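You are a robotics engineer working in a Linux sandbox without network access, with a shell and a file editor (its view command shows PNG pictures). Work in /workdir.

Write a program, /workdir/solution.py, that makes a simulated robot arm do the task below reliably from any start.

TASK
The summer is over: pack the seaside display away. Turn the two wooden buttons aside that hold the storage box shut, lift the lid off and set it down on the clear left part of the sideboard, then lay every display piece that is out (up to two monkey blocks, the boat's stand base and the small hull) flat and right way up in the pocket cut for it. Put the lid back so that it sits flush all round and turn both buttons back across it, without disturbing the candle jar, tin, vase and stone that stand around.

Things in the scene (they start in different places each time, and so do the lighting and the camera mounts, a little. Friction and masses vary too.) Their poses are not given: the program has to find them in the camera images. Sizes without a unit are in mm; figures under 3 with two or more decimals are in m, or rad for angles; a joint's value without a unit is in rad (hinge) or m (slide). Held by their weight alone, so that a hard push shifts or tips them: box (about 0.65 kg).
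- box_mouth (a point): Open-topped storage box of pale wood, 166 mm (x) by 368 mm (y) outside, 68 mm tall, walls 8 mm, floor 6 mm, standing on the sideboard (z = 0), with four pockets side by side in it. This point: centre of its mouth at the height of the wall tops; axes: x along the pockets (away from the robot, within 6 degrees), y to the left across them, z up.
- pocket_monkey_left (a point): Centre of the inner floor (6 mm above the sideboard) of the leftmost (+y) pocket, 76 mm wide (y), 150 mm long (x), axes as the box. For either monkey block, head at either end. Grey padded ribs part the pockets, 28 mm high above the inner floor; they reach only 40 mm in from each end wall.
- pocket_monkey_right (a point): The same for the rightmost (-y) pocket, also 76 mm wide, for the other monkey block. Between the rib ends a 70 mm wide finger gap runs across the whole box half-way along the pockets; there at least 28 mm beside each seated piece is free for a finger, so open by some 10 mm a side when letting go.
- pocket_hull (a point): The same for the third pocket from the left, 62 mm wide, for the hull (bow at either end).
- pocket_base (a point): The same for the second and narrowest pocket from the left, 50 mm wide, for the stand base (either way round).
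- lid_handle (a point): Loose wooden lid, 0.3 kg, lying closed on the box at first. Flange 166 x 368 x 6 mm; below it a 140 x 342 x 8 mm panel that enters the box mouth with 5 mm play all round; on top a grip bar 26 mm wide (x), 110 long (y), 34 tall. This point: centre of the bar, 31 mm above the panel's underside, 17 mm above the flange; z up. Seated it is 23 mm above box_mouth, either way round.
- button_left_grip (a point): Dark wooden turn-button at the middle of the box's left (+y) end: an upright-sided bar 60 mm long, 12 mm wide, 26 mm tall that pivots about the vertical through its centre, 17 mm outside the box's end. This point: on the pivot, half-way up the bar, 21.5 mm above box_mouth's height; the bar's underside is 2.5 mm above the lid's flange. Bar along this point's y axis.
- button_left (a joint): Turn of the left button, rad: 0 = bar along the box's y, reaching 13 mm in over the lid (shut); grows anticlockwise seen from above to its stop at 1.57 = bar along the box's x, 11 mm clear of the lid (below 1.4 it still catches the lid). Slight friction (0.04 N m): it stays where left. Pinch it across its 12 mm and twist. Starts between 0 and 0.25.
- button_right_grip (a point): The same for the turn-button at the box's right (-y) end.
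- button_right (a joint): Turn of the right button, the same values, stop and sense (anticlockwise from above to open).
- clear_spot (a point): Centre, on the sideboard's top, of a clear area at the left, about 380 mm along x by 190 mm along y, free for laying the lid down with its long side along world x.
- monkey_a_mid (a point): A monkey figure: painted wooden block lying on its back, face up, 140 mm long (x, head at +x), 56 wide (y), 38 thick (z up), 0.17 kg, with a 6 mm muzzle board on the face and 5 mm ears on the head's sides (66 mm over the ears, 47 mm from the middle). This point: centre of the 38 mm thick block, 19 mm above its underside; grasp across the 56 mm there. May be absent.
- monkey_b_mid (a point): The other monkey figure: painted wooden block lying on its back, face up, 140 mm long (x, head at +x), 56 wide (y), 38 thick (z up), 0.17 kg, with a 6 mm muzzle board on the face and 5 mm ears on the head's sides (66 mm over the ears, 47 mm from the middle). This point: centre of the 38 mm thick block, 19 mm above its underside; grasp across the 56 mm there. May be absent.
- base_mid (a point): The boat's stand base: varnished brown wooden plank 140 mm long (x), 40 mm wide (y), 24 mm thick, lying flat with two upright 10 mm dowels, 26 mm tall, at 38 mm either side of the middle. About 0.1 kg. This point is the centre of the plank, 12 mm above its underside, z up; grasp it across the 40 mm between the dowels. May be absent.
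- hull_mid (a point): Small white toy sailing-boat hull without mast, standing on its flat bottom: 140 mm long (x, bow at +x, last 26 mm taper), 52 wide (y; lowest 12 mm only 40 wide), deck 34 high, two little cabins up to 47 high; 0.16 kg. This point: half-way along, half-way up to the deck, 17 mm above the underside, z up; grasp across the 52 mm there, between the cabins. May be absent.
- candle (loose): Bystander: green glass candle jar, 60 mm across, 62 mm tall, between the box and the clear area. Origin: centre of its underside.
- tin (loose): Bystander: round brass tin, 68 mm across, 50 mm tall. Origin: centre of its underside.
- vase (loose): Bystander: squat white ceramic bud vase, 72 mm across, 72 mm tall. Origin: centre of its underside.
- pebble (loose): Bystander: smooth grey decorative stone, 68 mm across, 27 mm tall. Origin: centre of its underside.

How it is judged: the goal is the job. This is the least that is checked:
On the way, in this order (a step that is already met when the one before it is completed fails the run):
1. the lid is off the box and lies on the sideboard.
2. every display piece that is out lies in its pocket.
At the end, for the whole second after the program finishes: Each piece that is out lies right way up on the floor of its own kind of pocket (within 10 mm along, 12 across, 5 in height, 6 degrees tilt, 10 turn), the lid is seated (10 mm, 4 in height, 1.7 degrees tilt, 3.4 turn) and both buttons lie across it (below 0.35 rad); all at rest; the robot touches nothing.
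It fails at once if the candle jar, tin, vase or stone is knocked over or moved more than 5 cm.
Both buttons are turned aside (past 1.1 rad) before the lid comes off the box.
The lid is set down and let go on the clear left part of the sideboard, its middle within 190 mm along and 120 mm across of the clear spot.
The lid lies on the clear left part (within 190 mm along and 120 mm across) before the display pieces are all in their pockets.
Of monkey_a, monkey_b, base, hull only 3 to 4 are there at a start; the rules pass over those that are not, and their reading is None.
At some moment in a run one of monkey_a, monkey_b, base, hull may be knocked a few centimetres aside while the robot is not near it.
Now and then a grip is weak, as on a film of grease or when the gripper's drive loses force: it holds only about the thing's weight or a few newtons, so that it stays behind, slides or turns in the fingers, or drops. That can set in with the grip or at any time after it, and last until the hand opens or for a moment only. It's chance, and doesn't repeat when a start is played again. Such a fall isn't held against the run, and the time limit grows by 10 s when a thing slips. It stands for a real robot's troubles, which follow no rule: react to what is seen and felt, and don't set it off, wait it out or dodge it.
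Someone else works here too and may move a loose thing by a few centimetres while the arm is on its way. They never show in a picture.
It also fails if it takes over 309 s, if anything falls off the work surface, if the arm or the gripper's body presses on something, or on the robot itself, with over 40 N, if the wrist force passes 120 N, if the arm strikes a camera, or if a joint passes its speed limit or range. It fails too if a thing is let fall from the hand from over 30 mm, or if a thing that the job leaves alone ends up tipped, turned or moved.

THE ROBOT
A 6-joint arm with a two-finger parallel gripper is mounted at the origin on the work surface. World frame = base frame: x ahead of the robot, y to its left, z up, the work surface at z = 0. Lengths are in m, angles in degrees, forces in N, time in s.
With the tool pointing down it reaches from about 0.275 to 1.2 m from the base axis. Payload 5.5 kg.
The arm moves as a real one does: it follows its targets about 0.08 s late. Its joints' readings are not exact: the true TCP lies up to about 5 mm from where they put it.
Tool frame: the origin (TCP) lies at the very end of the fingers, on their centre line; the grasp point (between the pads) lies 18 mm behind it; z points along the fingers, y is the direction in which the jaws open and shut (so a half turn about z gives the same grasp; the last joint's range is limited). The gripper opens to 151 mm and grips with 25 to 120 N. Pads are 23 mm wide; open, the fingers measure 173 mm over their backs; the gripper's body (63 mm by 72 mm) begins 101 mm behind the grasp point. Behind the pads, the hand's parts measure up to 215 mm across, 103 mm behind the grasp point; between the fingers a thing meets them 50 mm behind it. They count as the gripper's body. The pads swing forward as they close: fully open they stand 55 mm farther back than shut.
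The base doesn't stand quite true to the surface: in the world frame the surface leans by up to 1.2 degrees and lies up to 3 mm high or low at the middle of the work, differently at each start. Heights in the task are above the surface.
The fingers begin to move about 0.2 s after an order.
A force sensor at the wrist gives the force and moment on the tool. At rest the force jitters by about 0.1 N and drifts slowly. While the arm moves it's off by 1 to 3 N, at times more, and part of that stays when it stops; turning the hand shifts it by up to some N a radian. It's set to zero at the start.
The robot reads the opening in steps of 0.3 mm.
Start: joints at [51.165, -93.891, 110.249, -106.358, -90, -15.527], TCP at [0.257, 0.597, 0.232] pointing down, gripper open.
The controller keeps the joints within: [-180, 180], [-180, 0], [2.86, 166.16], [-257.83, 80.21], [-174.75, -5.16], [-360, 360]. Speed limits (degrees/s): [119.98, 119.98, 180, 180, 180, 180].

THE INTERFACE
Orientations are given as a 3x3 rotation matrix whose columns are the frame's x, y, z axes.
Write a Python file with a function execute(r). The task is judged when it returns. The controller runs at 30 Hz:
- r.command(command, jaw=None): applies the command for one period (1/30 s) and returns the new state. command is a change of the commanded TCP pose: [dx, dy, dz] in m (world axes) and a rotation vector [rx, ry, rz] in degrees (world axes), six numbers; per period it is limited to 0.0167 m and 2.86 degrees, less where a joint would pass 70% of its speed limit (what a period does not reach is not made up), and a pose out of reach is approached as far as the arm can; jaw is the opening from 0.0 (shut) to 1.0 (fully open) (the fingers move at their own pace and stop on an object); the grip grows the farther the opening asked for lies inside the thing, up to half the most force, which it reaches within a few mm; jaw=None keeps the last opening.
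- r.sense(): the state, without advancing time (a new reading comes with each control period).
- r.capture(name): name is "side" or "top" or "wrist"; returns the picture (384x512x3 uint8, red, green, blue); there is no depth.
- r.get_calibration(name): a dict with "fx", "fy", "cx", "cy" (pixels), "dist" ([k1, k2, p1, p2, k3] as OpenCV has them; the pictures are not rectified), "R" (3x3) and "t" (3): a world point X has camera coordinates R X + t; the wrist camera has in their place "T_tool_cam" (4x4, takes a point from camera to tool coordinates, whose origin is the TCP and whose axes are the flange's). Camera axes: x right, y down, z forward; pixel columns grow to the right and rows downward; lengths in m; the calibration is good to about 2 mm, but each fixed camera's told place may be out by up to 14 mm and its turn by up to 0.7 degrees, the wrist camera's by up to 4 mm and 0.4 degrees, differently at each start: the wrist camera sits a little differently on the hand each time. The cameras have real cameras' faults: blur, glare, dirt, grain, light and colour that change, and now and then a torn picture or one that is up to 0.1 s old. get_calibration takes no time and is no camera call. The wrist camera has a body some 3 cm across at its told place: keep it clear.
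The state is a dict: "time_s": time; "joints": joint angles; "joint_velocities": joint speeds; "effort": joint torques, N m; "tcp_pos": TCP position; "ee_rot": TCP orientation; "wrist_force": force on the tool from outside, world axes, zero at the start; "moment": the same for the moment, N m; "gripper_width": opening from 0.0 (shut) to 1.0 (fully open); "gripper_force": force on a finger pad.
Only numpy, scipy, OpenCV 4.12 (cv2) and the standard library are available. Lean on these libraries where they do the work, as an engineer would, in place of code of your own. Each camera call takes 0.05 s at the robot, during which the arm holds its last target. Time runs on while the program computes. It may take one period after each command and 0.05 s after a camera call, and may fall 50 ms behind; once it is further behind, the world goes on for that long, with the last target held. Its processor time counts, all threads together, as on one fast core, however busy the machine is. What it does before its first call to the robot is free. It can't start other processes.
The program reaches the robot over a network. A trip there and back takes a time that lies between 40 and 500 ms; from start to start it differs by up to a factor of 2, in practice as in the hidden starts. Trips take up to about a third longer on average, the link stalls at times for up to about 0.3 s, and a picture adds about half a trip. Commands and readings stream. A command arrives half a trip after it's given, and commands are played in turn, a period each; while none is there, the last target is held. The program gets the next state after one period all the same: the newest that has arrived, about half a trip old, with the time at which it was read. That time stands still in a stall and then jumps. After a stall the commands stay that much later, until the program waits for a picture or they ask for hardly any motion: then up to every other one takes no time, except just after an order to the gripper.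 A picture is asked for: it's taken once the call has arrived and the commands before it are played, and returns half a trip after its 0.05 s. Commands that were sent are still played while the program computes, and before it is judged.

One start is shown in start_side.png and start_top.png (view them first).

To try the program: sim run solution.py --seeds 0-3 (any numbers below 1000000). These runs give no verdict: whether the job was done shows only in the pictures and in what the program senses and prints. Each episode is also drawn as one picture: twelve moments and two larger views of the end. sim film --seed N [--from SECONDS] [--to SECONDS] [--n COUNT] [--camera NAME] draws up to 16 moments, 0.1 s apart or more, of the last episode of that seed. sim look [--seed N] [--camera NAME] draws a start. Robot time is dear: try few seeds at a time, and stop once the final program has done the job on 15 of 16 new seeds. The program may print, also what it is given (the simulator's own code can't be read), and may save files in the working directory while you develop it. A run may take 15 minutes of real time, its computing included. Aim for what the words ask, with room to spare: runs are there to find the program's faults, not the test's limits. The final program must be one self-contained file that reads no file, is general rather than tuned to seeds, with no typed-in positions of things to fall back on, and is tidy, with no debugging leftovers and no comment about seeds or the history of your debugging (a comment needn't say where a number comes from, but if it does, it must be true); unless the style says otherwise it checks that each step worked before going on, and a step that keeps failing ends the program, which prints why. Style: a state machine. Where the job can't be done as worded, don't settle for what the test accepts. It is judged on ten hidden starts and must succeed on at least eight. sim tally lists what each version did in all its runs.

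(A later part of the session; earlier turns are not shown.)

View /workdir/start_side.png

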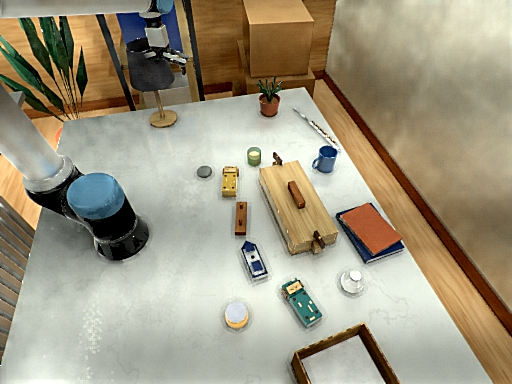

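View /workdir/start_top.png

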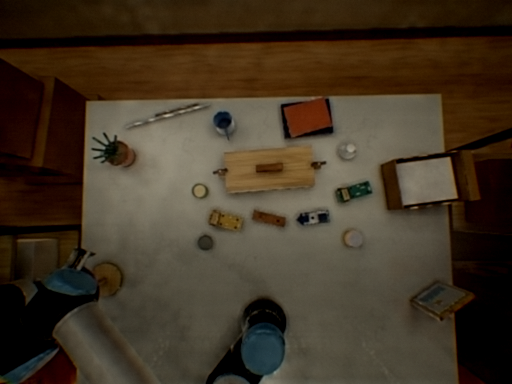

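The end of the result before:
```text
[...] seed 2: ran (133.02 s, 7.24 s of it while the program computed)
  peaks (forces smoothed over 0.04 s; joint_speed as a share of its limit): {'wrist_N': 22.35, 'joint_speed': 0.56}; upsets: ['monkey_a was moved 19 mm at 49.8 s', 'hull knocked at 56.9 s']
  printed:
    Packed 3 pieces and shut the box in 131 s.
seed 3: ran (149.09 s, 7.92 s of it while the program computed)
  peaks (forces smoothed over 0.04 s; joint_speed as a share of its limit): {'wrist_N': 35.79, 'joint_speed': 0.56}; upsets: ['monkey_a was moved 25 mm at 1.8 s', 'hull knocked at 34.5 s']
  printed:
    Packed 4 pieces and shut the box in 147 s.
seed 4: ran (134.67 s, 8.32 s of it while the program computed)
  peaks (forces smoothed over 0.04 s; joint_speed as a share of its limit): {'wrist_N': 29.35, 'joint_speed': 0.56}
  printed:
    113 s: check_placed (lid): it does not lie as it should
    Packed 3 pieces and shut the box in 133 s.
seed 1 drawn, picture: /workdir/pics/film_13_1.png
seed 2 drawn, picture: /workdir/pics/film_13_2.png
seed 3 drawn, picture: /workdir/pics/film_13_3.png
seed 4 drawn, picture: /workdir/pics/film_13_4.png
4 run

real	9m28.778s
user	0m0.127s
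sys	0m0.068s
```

```bash
cd /workdir; awk '$1>60 && $1<112' data/s1.txt; echo; awk '$1>100' data/s4.txt; tail -qn1 data/s[1-4].txt; grep -h is_at data/s[123].txt; grep -h 'feel False' data/s[23].txt
```

```text
  60.5 [22]     fit hull 1 0.72 seen 0.72 [649.  -32.6  81.6] yaw -174.5 tilt 0.0
  60.5 [22]     fit hull 4 0.60 seen 0.72 [649.8 -32.6  82.1] yaw -174.4 tilt 1.1
  60.5 [22]     fit box 3 0.81 seen 0.44 [646.1   1.1   1.1] yaw 5.5 tilt 0.1
  60.5 [22]     grip [-0.3 -0.3  1.1] tilt 0.0 w 50.1 f 63
  63.5 [22]     feel True [-0.2  0.1  0.2] [-0.8 -0.2 -1.6]
  63.9 [22]     feel False [ 0.  -0.   7.4] [-3.8  0.8 12.1]
  65.0 [22] check_placed hull
  65.9 [23]     fit box 3 0.82 seen 0.52 [646.    1.2   1. ] yaw 5.5 tilt 0.1
  65.9 [23]     fit hull 3 0.72 seen 1.00 [648.9 -32.6   8.2] yaw -174.4 tilt 0.0
  65.9 [23]     is_at hull True [-0.3  0.   1.2] tilt 0.0 yaw 0.1
  65.9 [23] next_piece hull
  65.9 [23] grasp stand base
  69.0 [24]     fit stand base 3 0.79 seen 0.73 [394.  211.7  -2.3] yaw -97.8 tilt 0.0
  71.0 [24]     feel False [0.5 0.  6.6] [0.2 0.7 3.5]
  71.6 [24] !!! a finger landed on something
  71.6 [24] grasp stand base
  73.5 [25]     fit stand base 3 0.88 seen 0.81 [394.1 211.   -1.4] yaw -97.8 tilt 0.1
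  76.0 [25]     feel True [0.  0.  2.2] [-1.1  1.3  0.4]
  76.6 [25] lift stand base
  77.5 [26]     fit stand base 1 0.82 seen 0.56 [394.2 211.1  17.6] yaw -97.8 tilt 0.2
  77.5 [26]     fit stand base 4 0.84 seen 0.56 [394.3 211.4  16.8] yaw -97.8 tilt 1.0
  77.5 [26]     grip [-15.8  -0.2   1. ] tilt 0.1 w 37.6 f 61
  77.5 [26] bring stand base
  80.3 [26] set_down stand base
  80.7 [27]     fit stand base 1 0.72 seen 0.57 [642.7  40.2 112.5] yaw 5.4 tilt 0.3
  80.7 [27]     fit stand base 4 0.82 seen 0.48 [641.2  40.3 108.9] yaw 5.6 tilt 4.2
  80.7 [27]     fit box 3 0.83 seen 0.63 [646.6   0.8   1.3] yaw 5.5 tilt 0.1
  80.7 [27]     grip [-15.6   0.    2.8] tilt 4.3 w 37.1 f 66
  82.2 [28]     fit stand base 1 0.79 seen 0.48 [642.5  40.2  81.7] yaw 5.3 tilt 0.0
  82.2 [28]     fit stand base 4 0.78 seen 0.48 [642.2  40.3  80.9] yaw 5.4 tilt 0.8
  82.2 [28]     fit box 3 0.77 seen 0.47 [646.8   0.8   1.2] yaw 5.5 tilt 0.1
  82.2 [28]     grip [-15.3  -0.2   3. ] tilt 4.3 w 37.1 f 66
  85.5 [28]     feel True [-0.2  0.   0.3] [-0.6  0.  -1.2]
  86.2 [28]     feel False [ 0.1 -0.   3.7] [-9.2  0.4 18.6]
  87.4 [28] check_placed stand base
  88.3 [29]     fit box 3 0.80 seen 0.55 [646.7   1.    1.1] yaw 5.5 tilt 0.1
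  88.3 [29]     fit stand base 3 0.77 seen 0.61 [642.8  39.9   5. ] yaw 5.6 tilt 0.0
  88.3 [29]     is_at stand base True [-0.1 -0.5 -2.1] tilt 0.0 yaw 0.1
  88.3 [29] next_piece stand base
  88.3 [29] grasp teal monkey
  91.3 [30]     fit teal monkey 3 0.69 seen 0.82 [ 539.9 -380.3    1.4] yaw 100.8 tilt 0.0
  93.5 [30]     feel True [-0.1  0.1  0.2] [-1.1  0.7 -0.1]
  94.0 [30] lift teal monkey
  94.8 [31]     fit teal monkey 1 None None None
  94.8 [31]     fit teal monkey 4 0.52 seen 0.66 [ 538.8 -374.9    9.8] yaw 100.9 tilt 9.3
  94.8 [31]     fit teal monkey 30 0.59 seen 0.65 [ 539.9 -380.1    1.7] yaw 100.9 tilt 0.0
  94.8 [31]     grip [-0.2 -0.1 19.8] tilt 0.0 w 55.8 f 5
  94.8 [31] !!! it does not sit squarely in the fingers
  94.8 [31] put_back teal monkey
  95.6 [31]     feel True [ 0.  -0.   0.7] [-0.7  0.6  0.6]
  96.8 [31] grasp teal monkey
  97.6 [32]     fit teal monkey 3 0.69 seen 0.83 [ 539.9 -380.1    0.8] yaw 100.9 tilt 0.0
  99.5 [32]     feel True [-0.   0.   1.2] [-0.8  0.6 -0.3]
 100.1 [32] lift teal monkey
 100.9 [33]     fit teal monkey 1 0.62 seen 0.57 [ 539.7 -380.1   21. ] yaw 100.9 tilt 0.0
 100.9 [33]     fit teal monkey 4 0.51 seen 0.62 [ 540.6 -384.1   15.8] yaw 100.9 tilt 5.7
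 100.9 [33]     grip [ 0.1 -0.1 -0.2] tilt 0.0 w 54.5 f 63
 100.9 [33] bring teal monkey
 104.4 [33] set_down teal monkey
 104.8 [34]     fit teal monkey 1 0.77 seen 0.57 [635.4 117.1 112.1] yaw -174.5 tilt 0.0
 104.8 [34]     fit teal monkey 4 0.77 seen 0.57 [635.7 117.  112.5] yaw -174.6 tilt 0.1
 104.8 [34]     fit box 3 0.82 seen 0.43 [647.    0.7   0.8] yaw 5.5 tilt 0.0
 104.8 [34]     grip [ 0.1  0.  -0.5] tilt 0.1 w 54.5 f 63
 106.0 [35]     fit teal monkey 1 0.80 seen 0.57 [635.7 116.7  81.9] yaw -174.5 tilt 0.0
 106.0 [35]     fit teal monkey 4 0.80 seen 0.57 [635.7 116.7  81.9] yaw -174.5 tilt 0.0
 106.0 [35]     fit box 3 0.82 seen 0.38 [647.1   0.8   1. ] yaw 5.5 tilt 0.0
 106.0 [35]     grip [ 0.1  0.  -0.6] tilt 0.1 w 54.5 f 63
 108.9 [35]     feel True [-0.2  0.   0.4] [-0.5 -0.2 -1.9]
 109.4 [35]     feel False [ 0.1 -0.   6.3] [-6.   0.8 15.8]
 110.5 [35] check_placed teal monkey
 111.4 [36]     fit box 3 0.83 seen 0.51 [647.    0.6   0.6] yaw 5.5 tilt 0.1
 111.4 [36]     fit teal monkey 3 0.80 seen 0.85 [636.2 116.6   7.9] yaw -174.5 tilt 0.0
 111.4 [36]     is_at teal monkey True [0.2 0.  1.2] tilt 0.0 yaw 0.0
 111.4 [36] next_piece teal monkey
 111.4 [36] check_packed teal monkey

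 100.6 [35]     fit lid 3 0.71 seen 0.40 [461.6 443.4   0.9] yaw 179.9 tilt 0.2
 102.4 [35]     feel True [-0.1 -0.1  0.3] [ 0.2  0.4 -0.2]
 102.9 [35] lift lid
 103.7 [36]     fit lid 1 0.69 seen 0.31 [460.8 443.   19.9] yaw 179.9 tilt 0.3
 103.7 [36]     fit lid 4 0.70 seen 0.31 [459.5 443.   19.3] yaw 179.9 tilt 0.5
 103.7 [36]     grip [-0.5 -0.2  0.7] tilt 0.1 w 24.1 f 61
 103.7 [36] bring lid
 107.2 [36] set_down lid
 107.5 [37]     fit lid 1 0.72 seen 0.31 [654.6 -25.  111.4] yaw 85.6 tilt 0.0
 107.5 [37]     fit lid 4 0.74 seen 0.31 [654.6 -23.9 110.7] yaw 85.6 tilt 0.6
 107.5 [37]     grip [-0.8 -0.3  1. ] tilt 0.1 w 24.1 f 61
 108.5 [38]     fit lid 1 0.71 seen 0.31 [654.6 -25.1  81.6] yaw 85.5 tilt 0.0
 108.5 [38]     fit lid 4 0.72 seen 0.31 [654.7 -23.9  81.2] yaw 85.5 tilt 0.4
 108.5 [38]     grip [-0.8 -0.3  1.1] tilt 0.1 w 24.1 f 61
 109.7 [38]     feel True [-0.4  0.1  0. ] [ 0.7  0.9 -3.9]
 110.3 [38]     feel False [ 0.1 -0.1  4.7] [-3.1  2.  13.6]
 111.4 [38] check_placed lid
 112.8 [39]     fit lid 2 0.78 seen 0.67 [655.7 -23.8  59. ] yaw 85.5 tilt 1.6
 112.8 [39]     is_at lid False [ 1.6 -0.6 -1.3] tilt 1.6 yaw -0.0
 112.8 [39] !!! it does not lie as it should
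 112.8 [39] find_lost lid
 115.5 [41]     fit lid 24 0.78 seen 1.51 [655.7 -24.   60. ] yaw 85.5 tilt 0.2
 115.5 [41]     is_at lid True [ 1.3 -0.6 -0.3] tilt 0.2 yaw -0.0
 115.5 [41] turn_button lid
 118.4 [42]     fit left button 3 0.69 seen 0.70 [672.1 173.4  -0. ] yaw 173.5 tilt 0.0
 120.0 [42]     feel True [-0.1 -0.   0.2] [ 0.3  0.7 -0.5]
 123.7 [43]     fit left button 3 0.71 seen 0.70 [671.9 173.7  -0.1] yaw 87.7 tilt 0.0
 123.7 [43] turn_button left button
 125.8 [44]     fit right button 3 0.71 seen 0.70 [ 637.1 -225.7   -0.1] yaw 173.2 tilt 0.0
 127.3 [44]     feel True [-0.1  0.1  0.2] [ 0.4  0.6 -0.5]
 130.9 [45]     fit right button 3 0.73 seen 0.70 [ 637.  -225.6   -0.1] yaw -92.2 tilt 0.0
 130.9 [45] turn_button right button
 130.9 [45] check_shut right button
 133.0 [46]     fit lid 3 0.76 seen 0.77 [655.1 -24.9  60. ] yaw 85.4 tilt 0.2
 133.0 [46]     fit right button 3 0.66 seen 0.70 [ 639.  -228.    -0.1] yaw -92.1 tilt 0.0
 133.0 [46]     fit left button 3 0.64 seen 0.70 [670.3 174.1  -0.1] yaw 85.4 tilt 0.0
 133.0 [46]     is_at lid True [ 0.4 -0.2 -0.2] tilt 0.2 yaw -0.1
 133.0 [46] mount [-0.3  0.8  0.1] table [-0.2  0.7  0. ] spot [459.3 442.7] cpu 50.2
 146.0 [47] mount [ 1.7 -1.1 -0.2] table [-0.1  1.3 -0. ] spot [435.1 460.4] cpu 46.9
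 131.3 [46] mount [-0.8 -2.7 -0.3] table [ 0.8  0.  -0. ] spot [439.2 439.1] cpu 42.4
 147.4 [50] mount [-0.7  0.6  0.1] table [ 0.3 -0.9  0. ] spot [486.7 438.4] cpu 47.5
 133.0 [46] mount [-0.3  0.8  0.1] table [-0.2  0.7  0. ] spot [459.3 442.7] cpu 50.2
  45.1 [16]     is_at lid True [ 1.9 -0.1 -0.3] tilt 0.4 yaw -0.0
  65.9 [23]     is_at hull True [-0.3  0.   1.2] tilt 0.0 yaw 0.1
  88.3 [29]     is_at stand base True [-0.1 -0.5 -2.1] tilt 0.0 yaw 0.1
 111.4 [36]     is_at teal monkey True [0.2 0.  1.2] tilt 0.0 yaw 0.0
 112.8 [37]     is_at teal monkey True [-0.2  0.7 -0.4] tilt 0.0 yaw 0.1
 112.8 [37]     is_at stand base True [-0.3  0.1 -2.8] tilt 0.0 yaw 0.2
 112.8 [37]     is_at hull True [-0.7  0.2  0.4] tilt 0.0 yaw 0.1
 128.6 [42]     is_at lid True [-1.3 -0.2 -1.2] tilt 0.2 yaw -0.0
 146.0 [47]     is_at lid True [-1.2  0.2 -0.9] tilt 0.1 yaw -0.1
  43.8 [16]     is_at lid True [ 1.1 -0.2 -1.8] tilt 0.2 yaw -0.0
  65.9 [24]     is_at teal monkey True [-0.1  0.3  0. ] tilt 0.0 yaw 0.0
  81.6 [29]     is_at yellow monkey True [-0.1 -0.1  0.7] tilt 0.0 yaw -0.1
  98.5 [35]     is_at hull True [ 0.6 -0.3  2.9] tilt 0.0 yaw 0.4
  99.7 [36]     is_at teal monkey True [-0.4  0.4 -0.9] tilt 0.0 yaw 0.4
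  99.7 [36]     is_at hull True [-0.1  0.1  2.4] tilt 0.0 yaw 0.4
  99.7 [36]     is_at yellow monkey True [0.3 0.4 1.4] tilt 0.1 yaw -0.2
 114.7 [41]     is_at lid True [-0.9 -0.5 -0.7] tilt 0.2 yaw 0.0
 131.3 [46]     is_at lid True [-1.6  0.1 -0.7] tilt 0.1 yaw -0.1
  43.4 [16]     is_at lid True [ 1.5 -0.3 -0.4] tilt 1.6 yaw -0.1
  64.1 [23]     is_at hull True [ 1.3 -0.9  3.1] tilt 0.0 yaw 0.1
  79.4 [28]     is_at yellow monkey True [ 0.4 -0.3  1. ] tilt 0.0 yaw 0.0
  97.8 [34]     is_at stand base True [ 2.7 -0.6  1.3] tilt 0.1 yaw 0.1
 113.5 [39]     is_at teal monkey True [ 0.1 -0.1  0.6] tilt 0.0 yaw 0.0
 114.8 [40]     is_at teal monkey True [ 0.4 -0.9  1.6] tilt 0.0 yaw 0.3
 114.8 [40]     is_at stand base True [ 2.2 -0.5 -0.4] tilt 0.0 yaw 0.2
 114.8 [40]     is_at hull True [ 0.4 -0.4  2.4] tilt 0.0 yaw 0.1
 114.8 [40]     is_at yellow monkey True [0.4 0.  1.4] tilt 0.0 yaw -0.1
 130.7 [45]     is_at lid True [ 1.3 -0.6 -0.4] tilt 0.7 yaw 0.0
 147.4 [50]     is_at lid True [-0.2  0.2 -0.2] tilt 0.1 yaw 0.1
  40.8 [15]     feel False [ 0.1  0.  10.9] [-3.8 -2.4 13.3]
  63.9 [23]     feel False [ 0.1 -0.   6. ] [-6.2  0.9 16.2]
  79.7 [28]     feel False [ 0.2 -0.1  5.7] [-6.6  2.8 19.3]
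  96.6 [34]     feel False [ 0.  -0.   5.9] [-5.4  1.7 15.8]
 112.3 [40]     feel False [ 0.1 -0.   4.3] [-5.   1.3 12.7]
  40.4 [15]     feel False [-0.  -0.  11.6] [-3.5 -2.  11.9]
  62.0 [22]     feel False [ 0.4 -0.1  6.4] [-5.9  1.1 20.6]
  77.4 [27]     feel False [ 0.3 -0.2  6. ] [-6.3  1.9 20.4]
  95.8 [33]     feel False [ 0.1 -0.   0.6] [-4.7  1.1 15.8]
 111.4 [38]     feel False [ 0.3 -0.1  6. ] [-6.8  1.  19.8]
 128.2 [44]     feel False [-0.1  0.   5.1] [-1.7  0.1  3.5]
```

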